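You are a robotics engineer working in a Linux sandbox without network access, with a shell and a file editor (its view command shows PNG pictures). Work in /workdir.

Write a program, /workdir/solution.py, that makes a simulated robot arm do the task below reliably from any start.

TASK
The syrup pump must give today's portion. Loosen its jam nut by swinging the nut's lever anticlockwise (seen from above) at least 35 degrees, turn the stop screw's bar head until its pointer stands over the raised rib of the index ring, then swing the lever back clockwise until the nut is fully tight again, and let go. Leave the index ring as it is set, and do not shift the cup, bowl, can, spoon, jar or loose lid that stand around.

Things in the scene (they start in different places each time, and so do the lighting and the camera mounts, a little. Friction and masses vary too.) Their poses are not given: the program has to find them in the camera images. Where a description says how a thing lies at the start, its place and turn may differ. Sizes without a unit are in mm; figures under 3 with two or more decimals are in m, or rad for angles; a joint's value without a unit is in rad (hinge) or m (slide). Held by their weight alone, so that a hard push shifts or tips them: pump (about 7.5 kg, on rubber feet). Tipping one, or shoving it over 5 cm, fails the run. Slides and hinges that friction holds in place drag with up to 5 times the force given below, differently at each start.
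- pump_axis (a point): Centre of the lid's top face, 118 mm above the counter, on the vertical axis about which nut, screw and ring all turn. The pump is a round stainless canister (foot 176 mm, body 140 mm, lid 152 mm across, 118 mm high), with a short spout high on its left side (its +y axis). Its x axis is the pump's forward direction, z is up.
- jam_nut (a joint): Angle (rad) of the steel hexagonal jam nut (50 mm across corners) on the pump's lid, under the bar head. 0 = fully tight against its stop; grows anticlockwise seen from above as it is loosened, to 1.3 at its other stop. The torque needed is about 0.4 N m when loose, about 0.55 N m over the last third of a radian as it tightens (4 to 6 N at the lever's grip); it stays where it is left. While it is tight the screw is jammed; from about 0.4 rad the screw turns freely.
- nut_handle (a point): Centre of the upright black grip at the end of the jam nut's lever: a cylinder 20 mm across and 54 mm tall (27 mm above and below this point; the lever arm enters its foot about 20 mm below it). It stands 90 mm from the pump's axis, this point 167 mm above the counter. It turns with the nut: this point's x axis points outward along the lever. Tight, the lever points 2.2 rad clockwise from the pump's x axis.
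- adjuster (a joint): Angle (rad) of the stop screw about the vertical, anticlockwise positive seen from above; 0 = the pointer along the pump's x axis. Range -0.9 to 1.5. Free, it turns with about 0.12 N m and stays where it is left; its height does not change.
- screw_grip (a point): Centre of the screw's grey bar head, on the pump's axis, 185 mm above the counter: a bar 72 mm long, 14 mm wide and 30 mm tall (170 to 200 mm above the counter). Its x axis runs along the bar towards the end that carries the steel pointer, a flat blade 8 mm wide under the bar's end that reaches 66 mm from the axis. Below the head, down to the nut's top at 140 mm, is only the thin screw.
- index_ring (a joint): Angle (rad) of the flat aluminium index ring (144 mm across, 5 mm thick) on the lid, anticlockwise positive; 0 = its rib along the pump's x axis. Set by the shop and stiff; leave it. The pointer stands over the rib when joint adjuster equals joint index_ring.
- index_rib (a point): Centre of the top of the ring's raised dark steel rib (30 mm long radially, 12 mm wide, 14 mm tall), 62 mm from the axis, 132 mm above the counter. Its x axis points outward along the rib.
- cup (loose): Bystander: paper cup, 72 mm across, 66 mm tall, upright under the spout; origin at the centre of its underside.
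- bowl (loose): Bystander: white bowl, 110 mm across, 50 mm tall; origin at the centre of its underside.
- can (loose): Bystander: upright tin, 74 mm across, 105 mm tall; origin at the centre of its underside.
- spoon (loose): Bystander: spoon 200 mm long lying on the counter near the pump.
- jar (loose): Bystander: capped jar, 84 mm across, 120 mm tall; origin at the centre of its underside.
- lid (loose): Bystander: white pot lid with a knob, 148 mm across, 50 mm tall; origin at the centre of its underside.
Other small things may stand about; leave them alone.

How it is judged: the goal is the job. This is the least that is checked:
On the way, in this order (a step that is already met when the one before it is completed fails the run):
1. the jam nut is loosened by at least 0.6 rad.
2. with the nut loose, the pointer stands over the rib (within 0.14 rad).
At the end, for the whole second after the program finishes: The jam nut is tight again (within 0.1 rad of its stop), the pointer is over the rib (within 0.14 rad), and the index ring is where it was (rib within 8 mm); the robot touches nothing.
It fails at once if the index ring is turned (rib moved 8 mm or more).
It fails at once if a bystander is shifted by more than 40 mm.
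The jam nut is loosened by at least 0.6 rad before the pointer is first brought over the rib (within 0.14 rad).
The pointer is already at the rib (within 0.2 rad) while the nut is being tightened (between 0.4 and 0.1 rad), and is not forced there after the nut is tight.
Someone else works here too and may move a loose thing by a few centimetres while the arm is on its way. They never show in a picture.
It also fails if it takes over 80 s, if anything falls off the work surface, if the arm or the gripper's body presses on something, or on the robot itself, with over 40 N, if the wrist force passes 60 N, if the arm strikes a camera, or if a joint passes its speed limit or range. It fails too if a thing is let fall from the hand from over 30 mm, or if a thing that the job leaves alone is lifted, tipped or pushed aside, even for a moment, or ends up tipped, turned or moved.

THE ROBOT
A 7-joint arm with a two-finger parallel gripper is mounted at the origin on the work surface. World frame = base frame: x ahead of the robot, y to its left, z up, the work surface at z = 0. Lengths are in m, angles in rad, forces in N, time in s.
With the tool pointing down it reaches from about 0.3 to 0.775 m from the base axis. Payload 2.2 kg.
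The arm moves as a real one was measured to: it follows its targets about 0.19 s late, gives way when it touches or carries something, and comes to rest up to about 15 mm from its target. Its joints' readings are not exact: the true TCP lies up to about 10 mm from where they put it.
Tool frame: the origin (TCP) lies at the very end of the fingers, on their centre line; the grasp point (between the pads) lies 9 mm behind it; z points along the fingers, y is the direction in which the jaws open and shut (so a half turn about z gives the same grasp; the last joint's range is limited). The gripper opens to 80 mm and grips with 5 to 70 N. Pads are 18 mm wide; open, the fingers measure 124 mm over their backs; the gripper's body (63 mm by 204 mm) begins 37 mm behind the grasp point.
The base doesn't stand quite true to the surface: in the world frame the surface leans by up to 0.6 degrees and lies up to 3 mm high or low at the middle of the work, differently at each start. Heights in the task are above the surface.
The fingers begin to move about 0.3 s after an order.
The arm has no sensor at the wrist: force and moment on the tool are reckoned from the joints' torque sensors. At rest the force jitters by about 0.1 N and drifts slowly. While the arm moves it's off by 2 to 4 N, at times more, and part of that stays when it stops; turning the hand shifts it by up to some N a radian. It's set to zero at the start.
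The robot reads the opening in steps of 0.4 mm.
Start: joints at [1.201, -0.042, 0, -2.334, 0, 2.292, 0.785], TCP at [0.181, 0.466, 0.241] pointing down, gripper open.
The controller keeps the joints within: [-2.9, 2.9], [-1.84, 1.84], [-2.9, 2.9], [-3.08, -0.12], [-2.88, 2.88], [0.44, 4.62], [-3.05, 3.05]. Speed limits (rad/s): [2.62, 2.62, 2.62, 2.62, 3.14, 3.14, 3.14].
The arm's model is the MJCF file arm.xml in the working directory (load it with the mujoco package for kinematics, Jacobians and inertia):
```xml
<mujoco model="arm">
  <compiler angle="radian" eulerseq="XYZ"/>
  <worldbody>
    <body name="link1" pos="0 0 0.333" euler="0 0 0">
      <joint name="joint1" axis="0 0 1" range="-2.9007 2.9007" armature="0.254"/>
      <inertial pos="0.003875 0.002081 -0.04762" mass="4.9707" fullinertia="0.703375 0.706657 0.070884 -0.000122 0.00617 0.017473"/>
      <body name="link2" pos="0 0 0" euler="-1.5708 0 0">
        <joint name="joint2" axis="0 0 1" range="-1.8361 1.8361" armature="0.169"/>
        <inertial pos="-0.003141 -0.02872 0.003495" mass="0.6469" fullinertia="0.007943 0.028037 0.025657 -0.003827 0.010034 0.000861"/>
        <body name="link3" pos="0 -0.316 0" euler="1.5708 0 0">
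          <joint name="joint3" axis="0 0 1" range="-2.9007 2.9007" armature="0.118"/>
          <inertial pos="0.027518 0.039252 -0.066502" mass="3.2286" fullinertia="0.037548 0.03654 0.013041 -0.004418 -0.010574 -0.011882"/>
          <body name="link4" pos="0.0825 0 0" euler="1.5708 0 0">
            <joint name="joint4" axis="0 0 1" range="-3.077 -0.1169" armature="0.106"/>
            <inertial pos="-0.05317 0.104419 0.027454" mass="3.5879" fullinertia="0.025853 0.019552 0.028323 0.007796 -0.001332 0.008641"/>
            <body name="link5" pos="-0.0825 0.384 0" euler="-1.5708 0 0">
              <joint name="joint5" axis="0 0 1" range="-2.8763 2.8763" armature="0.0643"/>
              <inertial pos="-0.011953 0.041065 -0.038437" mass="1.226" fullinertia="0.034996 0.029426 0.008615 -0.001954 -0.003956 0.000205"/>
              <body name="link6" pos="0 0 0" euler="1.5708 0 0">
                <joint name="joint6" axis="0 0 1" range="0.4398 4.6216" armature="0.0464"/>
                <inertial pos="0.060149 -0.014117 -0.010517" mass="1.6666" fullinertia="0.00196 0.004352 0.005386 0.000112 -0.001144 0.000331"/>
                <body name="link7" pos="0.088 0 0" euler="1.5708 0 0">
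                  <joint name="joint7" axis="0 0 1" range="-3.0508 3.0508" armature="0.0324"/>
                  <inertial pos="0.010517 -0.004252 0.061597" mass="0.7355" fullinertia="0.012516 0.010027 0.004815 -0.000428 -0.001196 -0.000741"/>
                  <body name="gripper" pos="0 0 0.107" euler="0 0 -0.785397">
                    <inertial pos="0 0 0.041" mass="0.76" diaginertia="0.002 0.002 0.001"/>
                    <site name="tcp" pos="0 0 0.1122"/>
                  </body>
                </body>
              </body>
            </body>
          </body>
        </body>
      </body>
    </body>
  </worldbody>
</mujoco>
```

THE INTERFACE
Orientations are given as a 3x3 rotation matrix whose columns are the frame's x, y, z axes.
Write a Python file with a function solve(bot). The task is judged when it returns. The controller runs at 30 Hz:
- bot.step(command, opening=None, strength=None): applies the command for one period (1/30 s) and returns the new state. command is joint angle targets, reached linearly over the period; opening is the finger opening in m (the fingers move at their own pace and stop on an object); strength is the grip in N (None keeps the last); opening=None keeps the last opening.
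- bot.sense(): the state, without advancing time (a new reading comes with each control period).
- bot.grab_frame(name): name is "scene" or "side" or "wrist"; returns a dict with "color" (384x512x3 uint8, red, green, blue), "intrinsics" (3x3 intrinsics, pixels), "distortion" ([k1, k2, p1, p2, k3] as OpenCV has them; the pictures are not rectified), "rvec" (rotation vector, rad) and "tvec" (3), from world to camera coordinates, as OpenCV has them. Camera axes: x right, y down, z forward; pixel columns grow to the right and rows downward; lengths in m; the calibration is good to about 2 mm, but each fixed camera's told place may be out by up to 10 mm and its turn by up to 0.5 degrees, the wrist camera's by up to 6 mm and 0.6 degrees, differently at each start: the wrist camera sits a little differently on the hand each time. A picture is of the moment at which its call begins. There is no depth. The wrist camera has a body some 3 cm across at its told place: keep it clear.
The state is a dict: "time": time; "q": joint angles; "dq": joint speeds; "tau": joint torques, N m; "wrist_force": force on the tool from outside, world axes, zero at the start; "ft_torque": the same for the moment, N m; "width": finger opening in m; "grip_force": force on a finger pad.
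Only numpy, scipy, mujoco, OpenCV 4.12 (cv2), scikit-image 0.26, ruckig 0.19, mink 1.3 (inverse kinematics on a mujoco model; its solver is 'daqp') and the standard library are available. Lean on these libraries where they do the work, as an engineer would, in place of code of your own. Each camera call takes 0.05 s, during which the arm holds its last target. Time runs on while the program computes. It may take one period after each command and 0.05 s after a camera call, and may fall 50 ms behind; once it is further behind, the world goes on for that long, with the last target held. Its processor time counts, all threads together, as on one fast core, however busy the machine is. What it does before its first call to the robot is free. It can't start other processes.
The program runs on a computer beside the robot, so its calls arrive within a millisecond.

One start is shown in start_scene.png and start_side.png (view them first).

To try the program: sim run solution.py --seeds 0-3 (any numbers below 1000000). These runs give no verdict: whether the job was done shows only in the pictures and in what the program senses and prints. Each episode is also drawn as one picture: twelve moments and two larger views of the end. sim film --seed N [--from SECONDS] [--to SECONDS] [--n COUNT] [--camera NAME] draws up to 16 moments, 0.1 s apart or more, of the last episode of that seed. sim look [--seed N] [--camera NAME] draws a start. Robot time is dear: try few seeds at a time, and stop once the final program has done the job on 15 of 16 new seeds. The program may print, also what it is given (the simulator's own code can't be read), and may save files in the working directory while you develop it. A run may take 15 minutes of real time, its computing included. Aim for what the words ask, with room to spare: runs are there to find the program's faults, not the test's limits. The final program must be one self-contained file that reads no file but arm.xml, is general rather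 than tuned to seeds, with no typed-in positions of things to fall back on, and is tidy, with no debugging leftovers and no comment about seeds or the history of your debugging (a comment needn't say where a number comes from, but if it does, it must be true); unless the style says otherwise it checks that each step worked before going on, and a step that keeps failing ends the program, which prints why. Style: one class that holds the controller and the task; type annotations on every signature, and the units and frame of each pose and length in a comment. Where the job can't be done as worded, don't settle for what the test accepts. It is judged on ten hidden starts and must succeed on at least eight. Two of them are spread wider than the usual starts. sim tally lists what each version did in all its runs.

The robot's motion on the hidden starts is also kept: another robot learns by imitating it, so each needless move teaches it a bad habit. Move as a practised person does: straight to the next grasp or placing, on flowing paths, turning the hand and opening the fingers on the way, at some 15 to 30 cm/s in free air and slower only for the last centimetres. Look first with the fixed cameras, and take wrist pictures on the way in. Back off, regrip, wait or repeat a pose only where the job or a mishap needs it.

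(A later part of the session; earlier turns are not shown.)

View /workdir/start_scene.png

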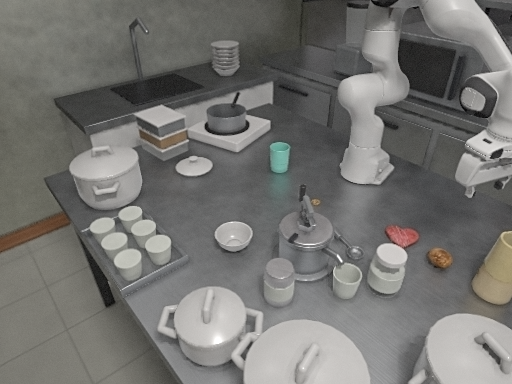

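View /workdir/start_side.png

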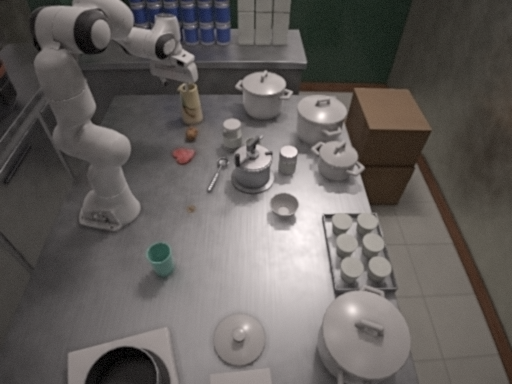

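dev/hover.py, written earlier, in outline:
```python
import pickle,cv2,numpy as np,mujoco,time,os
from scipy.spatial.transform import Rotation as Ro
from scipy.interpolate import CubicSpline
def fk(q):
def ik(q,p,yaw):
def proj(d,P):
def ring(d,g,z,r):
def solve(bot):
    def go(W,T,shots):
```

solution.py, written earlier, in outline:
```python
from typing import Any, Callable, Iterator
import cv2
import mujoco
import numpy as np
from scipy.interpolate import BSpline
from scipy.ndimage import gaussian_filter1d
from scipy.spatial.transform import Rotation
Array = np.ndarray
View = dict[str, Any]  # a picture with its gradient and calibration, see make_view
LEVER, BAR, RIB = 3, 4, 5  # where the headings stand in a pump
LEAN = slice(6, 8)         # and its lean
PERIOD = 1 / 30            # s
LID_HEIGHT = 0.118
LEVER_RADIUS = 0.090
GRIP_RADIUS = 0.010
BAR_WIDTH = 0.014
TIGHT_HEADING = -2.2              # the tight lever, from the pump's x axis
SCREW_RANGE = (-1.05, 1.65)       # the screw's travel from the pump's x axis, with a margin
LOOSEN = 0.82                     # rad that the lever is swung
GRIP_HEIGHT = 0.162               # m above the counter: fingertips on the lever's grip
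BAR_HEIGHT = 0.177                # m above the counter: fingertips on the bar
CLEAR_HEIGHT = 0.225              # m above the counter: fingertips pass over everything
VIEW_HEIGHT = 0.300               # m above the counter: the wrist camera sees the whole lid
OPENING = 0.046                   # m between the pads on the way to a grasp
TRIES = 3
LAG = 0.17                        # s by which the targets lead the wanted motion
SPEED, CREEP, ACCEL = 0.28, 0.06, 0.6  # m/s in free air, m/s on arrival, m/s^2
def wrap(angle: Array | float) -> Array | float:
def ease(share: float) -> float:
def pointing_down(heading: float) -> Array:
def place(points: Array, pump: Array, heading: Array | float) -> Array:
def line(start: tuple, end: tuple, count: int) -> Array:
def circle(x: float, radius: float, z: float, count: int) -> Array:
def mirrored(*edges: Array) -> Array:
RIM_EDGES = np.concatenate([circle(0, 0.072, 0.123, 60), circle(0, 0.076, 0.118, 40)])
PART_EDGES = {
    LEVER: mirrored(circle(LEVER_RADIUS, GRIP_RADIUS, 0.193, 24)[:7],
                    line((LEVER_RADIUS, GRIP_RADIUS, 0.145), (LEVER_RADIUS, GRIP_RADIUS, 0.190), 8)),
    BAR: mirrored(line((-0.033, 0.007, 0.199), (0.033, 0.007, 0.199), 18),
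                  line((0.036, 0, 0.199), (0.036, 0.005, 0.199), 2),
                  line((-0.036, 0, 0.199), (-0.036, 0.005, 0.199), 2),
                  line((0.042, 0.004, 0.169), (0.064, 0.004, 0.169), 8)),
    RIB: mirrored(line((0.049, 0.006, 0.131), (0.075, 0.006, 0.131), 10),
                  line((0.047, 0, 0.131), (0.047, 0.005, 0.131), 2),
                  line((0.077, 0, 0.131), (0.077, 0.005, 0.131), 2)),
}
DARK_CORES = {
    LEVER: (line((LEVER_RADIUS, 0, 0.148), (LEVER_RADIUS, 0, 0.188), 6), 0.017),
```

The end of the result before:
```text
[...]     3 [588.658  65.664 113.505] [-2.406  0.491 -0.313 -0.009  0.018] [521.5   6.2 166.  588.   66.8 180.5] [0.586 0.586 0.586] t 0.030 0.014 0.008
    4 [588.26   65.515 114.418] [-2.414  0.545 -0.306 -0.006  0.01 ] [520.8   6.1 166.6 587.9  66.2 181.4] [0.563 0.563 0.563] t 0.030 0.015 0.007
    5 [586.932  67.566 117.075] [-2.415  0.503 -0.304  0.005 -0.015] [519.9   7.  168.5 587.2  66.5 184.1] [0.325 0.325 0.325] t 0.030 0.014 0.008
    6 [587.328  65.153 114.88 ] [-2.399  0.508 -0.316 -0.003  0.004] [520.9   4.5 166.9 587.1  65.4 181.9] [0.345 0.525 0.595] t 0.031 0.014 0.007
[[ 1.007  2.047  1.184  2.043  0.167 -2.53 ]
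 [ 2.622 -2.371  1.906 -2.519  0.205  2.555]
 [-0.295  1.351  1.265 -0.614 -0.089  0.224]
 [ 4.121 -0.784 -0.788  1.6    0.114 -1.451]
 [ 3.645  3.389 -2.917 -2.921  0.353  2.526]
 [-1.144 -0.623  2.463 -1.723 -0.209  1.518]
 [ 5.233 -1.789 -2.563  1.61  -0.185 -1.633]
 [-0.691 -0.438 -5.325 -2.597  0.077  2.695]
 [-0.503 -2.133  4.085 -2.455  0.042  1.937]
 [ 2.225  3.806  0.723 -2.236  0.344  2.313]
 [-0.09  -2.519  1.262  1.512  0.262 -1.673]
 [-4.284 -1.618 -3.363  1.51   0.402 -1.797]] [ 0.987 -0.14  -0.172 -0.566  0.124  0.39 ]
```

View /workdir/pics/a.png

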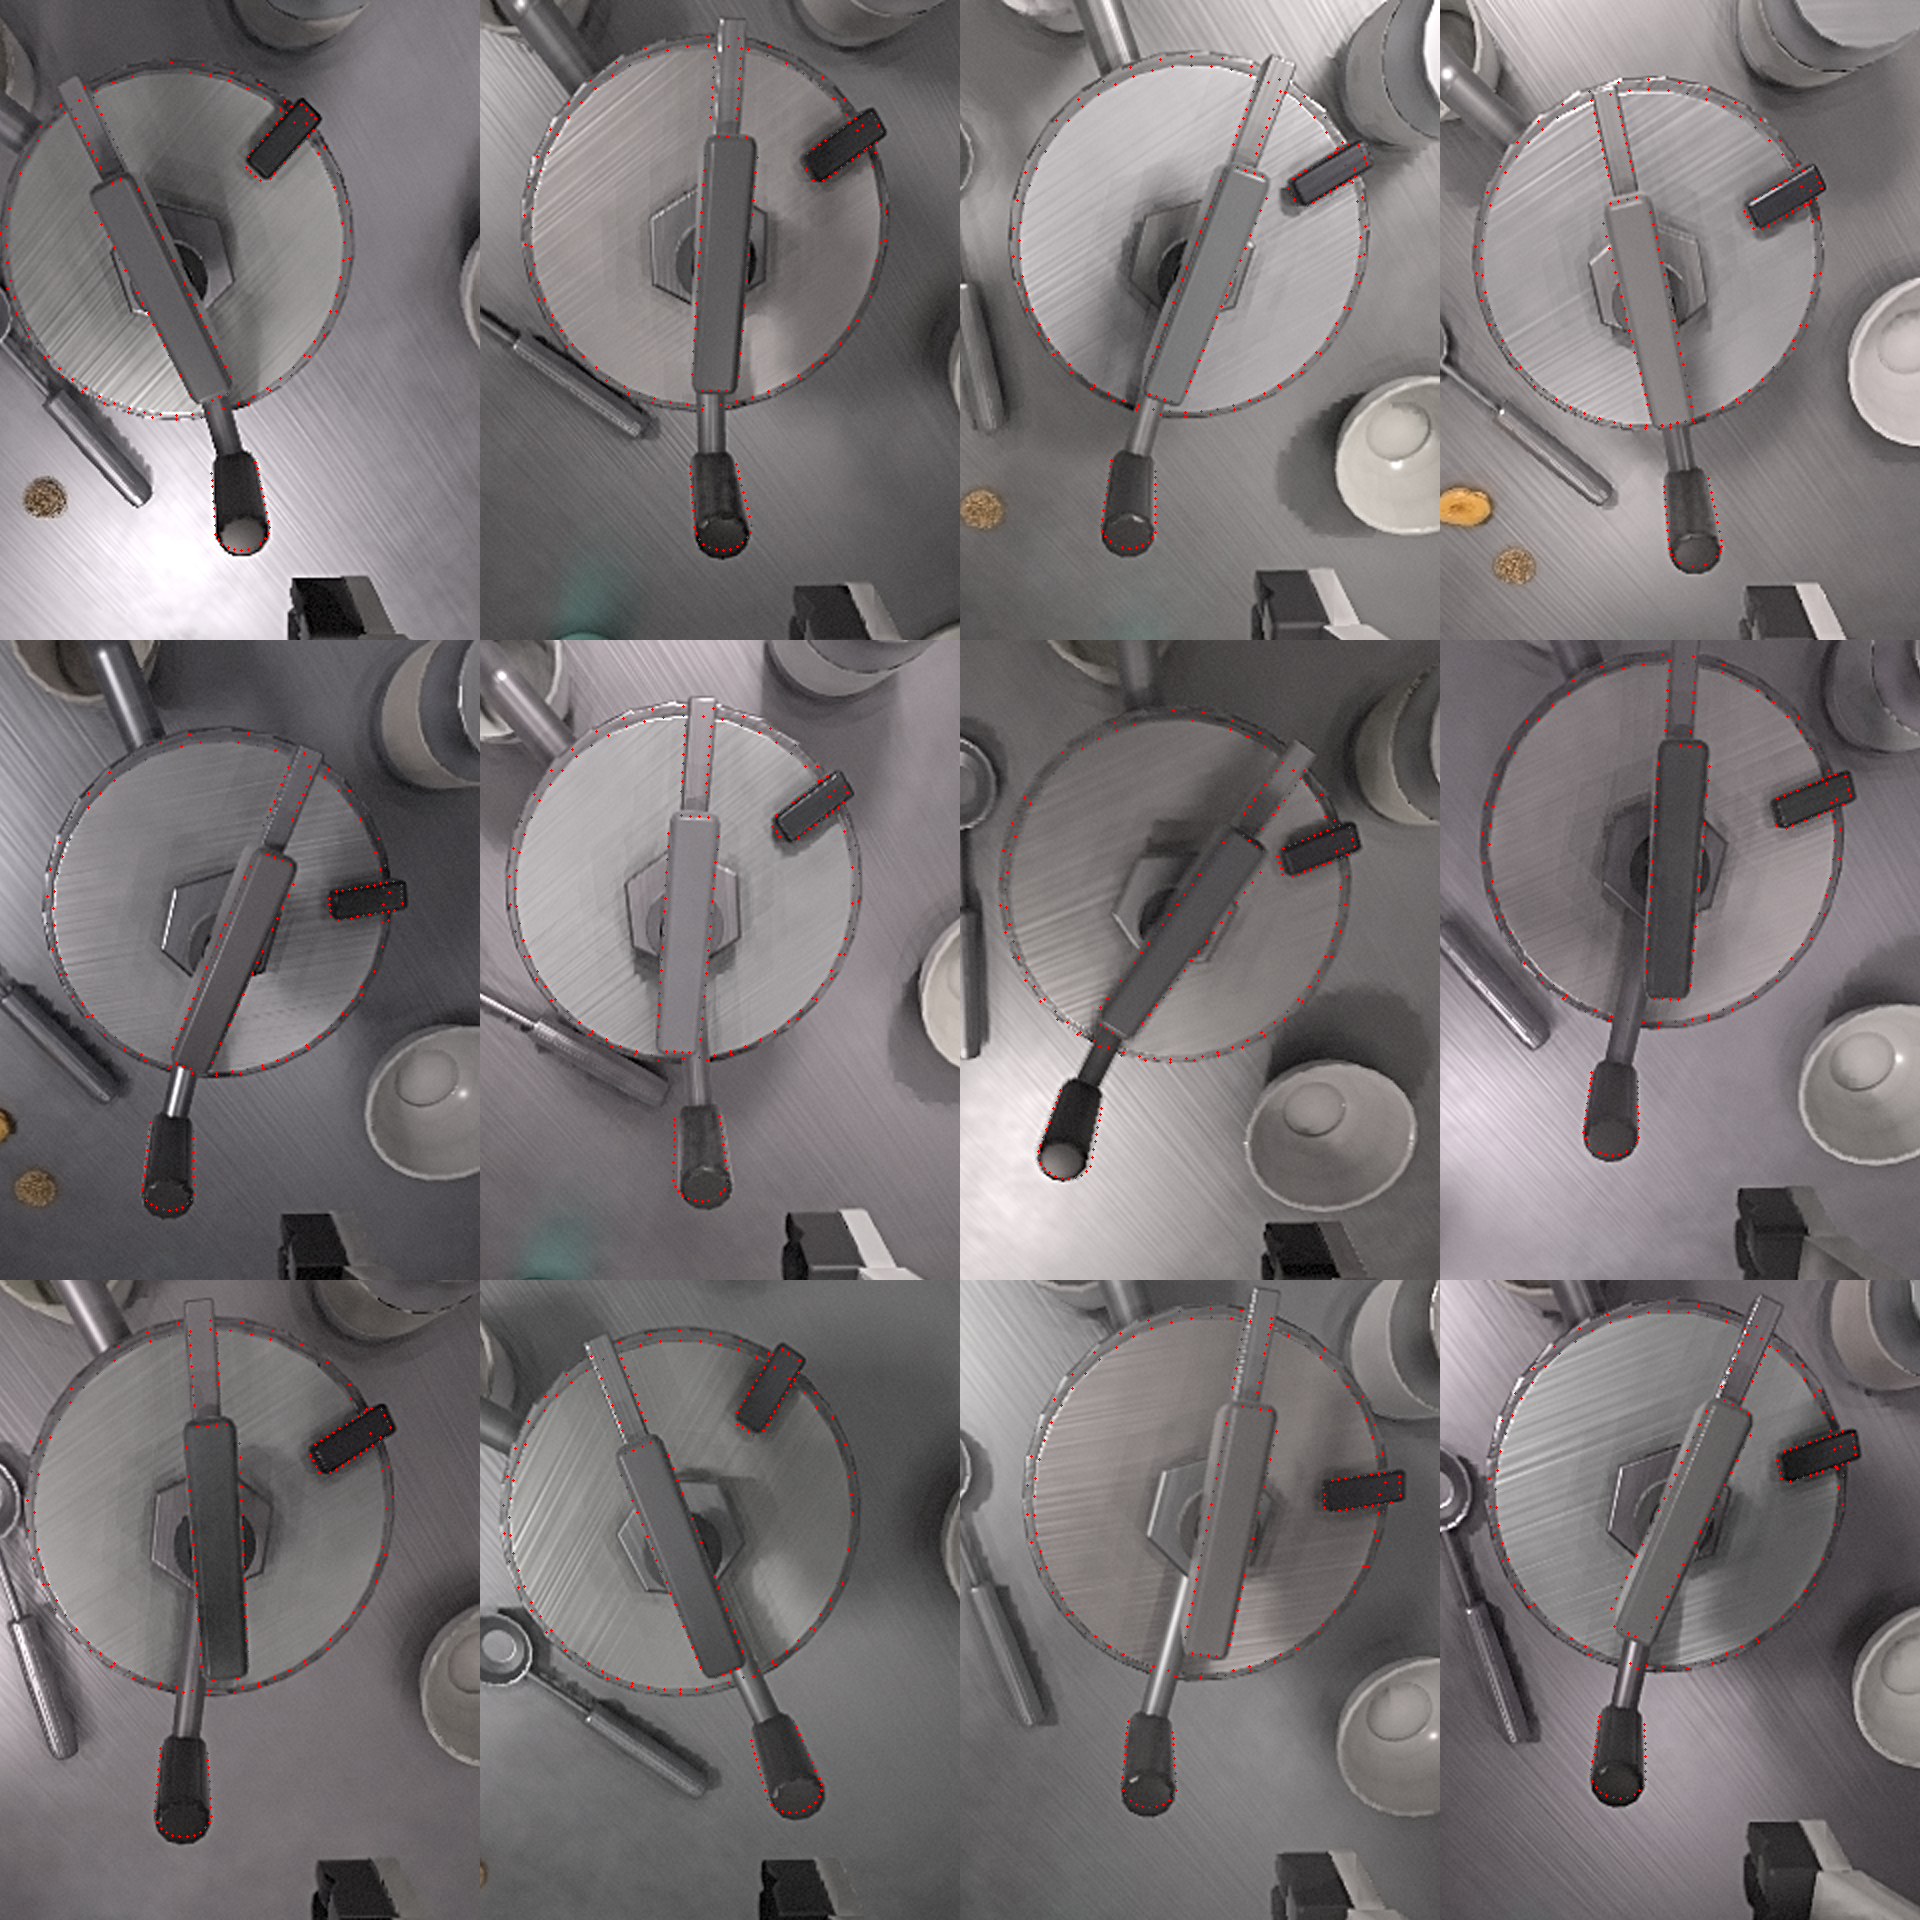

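```bash
cd /workdir; cat > dev/tune.py <<'E'
import pickle,glob,cv2,numpy as np,sys,time
sys.path[:0]=['dev','.'];from hover import fk
import solution as S
from solution import *
np.set_printoptions(precision=4,suppress=True,linewidth=200)
V=[]
for f in sorted(glob.glob('data/hov*')):
    d=pickle.load(open(f,'rb'))
    p=find_pump([make_view(d[n]) for n in ('scene','side')])
    v=make_view(d['wrist']);P,R=fk(d['s']['q']);v['eye']=R.T@(v['eye']-P);v['turn']=R.T@v['turn'];sh,_=find_mount_error(v)
    for i in (2,3,4,6):
        s,fr=d['fr'][i];v=make_view(fr);R=fk(s['q'])[1];v['eye']=v['eye']+R@sh[:3];v['turn']=cv2.Rodrigues(R@sh[3:])[0]@v['turn']
        e=p.copy();e[:3]=find_lid(v,p[:3]);e,_=fit_pump(v,e,());e[LEAN]=0
        for k in (BAR,RIB): e=find_part(v,k,e,*(p[3]+2.2+np.array(SCREW_RANGE)))
        e=find_part(v,LEVER,e,p[3]-.5,p[3]+.5);V.append((v,fit_pump(v,e,(3,4,5))[0]))
def ev(x):
    r1,r2,gr,gz,bw,bl,pw,pz,rw,r0,r3=np.array(x)*1e-3
    S.RIM_EDGES=np.concatenate([circle(0,r1,.123,60),circle(0,r2,.118,40)])
    S.PART_EDGES={LEVER: mirrored(circle(.09,gr,gz,24)[:7],line((.09,gr,.145),(.09,gr,.19),8)),
    BAR: mirrored(line((-0.033,bw,0.199),(0.033,bw,0.199),18),line((bl,0,0.199),(bl,0.005,0.199),2),line((-bl,0,0.199),(-bl,0.005,0.199),2),line((0.042,pw,pz),(0.064,pw,pz),8)),
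    RIB: mirrored(line((0.049,rw,0.131),(0.075,rw,0.131),10),line((r0,0,0.131),(r0,0.005,0.131),2),line((r3,0,0.131),(r3,0.005,0.131),2))}
    o=[]
    for v,e in V:
        e=fit_pump(v,e,(3,4,5))[0];o.append([edge_score(v,pump_outline(e,(3,4,5))),e[2],*e[6:]])
    return np.mean(o,0)
x=[72,76,10,193,7,36,4,169,6,47,77];best=ev(x);print(best)
for it in range(3):
  for i in (0,1,2,3,6,7):
    for s in (1,-1):
      while True:
        y=list(x);y[i]+=s*(1 if i in(3,7) else .25);r=ev(y)
        if r[0]>best[0]: x,best=y,r
        else: break
  print(x,best)
E
OMP_NUM_THREADS=1 python dev/tune.py
```

```text
[ 0.6095  0.115  -0.0094  0.0039]
[70.0, 76, 9.5, 194, 7, 36, 3.75, 173, 6, 47, 77] [ 0.6741  0.1197 -0.0093  0.0065]
[70.25, 76, 9.25, 195, 7, 36, 3.75, 174, 6, 47, 77] [ 0.6763  0.1192 -0.009   0.0068]
[70.25, 76.25, 9.25, 195, 7, 36, 3.75, 174, 6, 47, 77] [ 0.6765  0.1191 -0.0092  0.0064]
```

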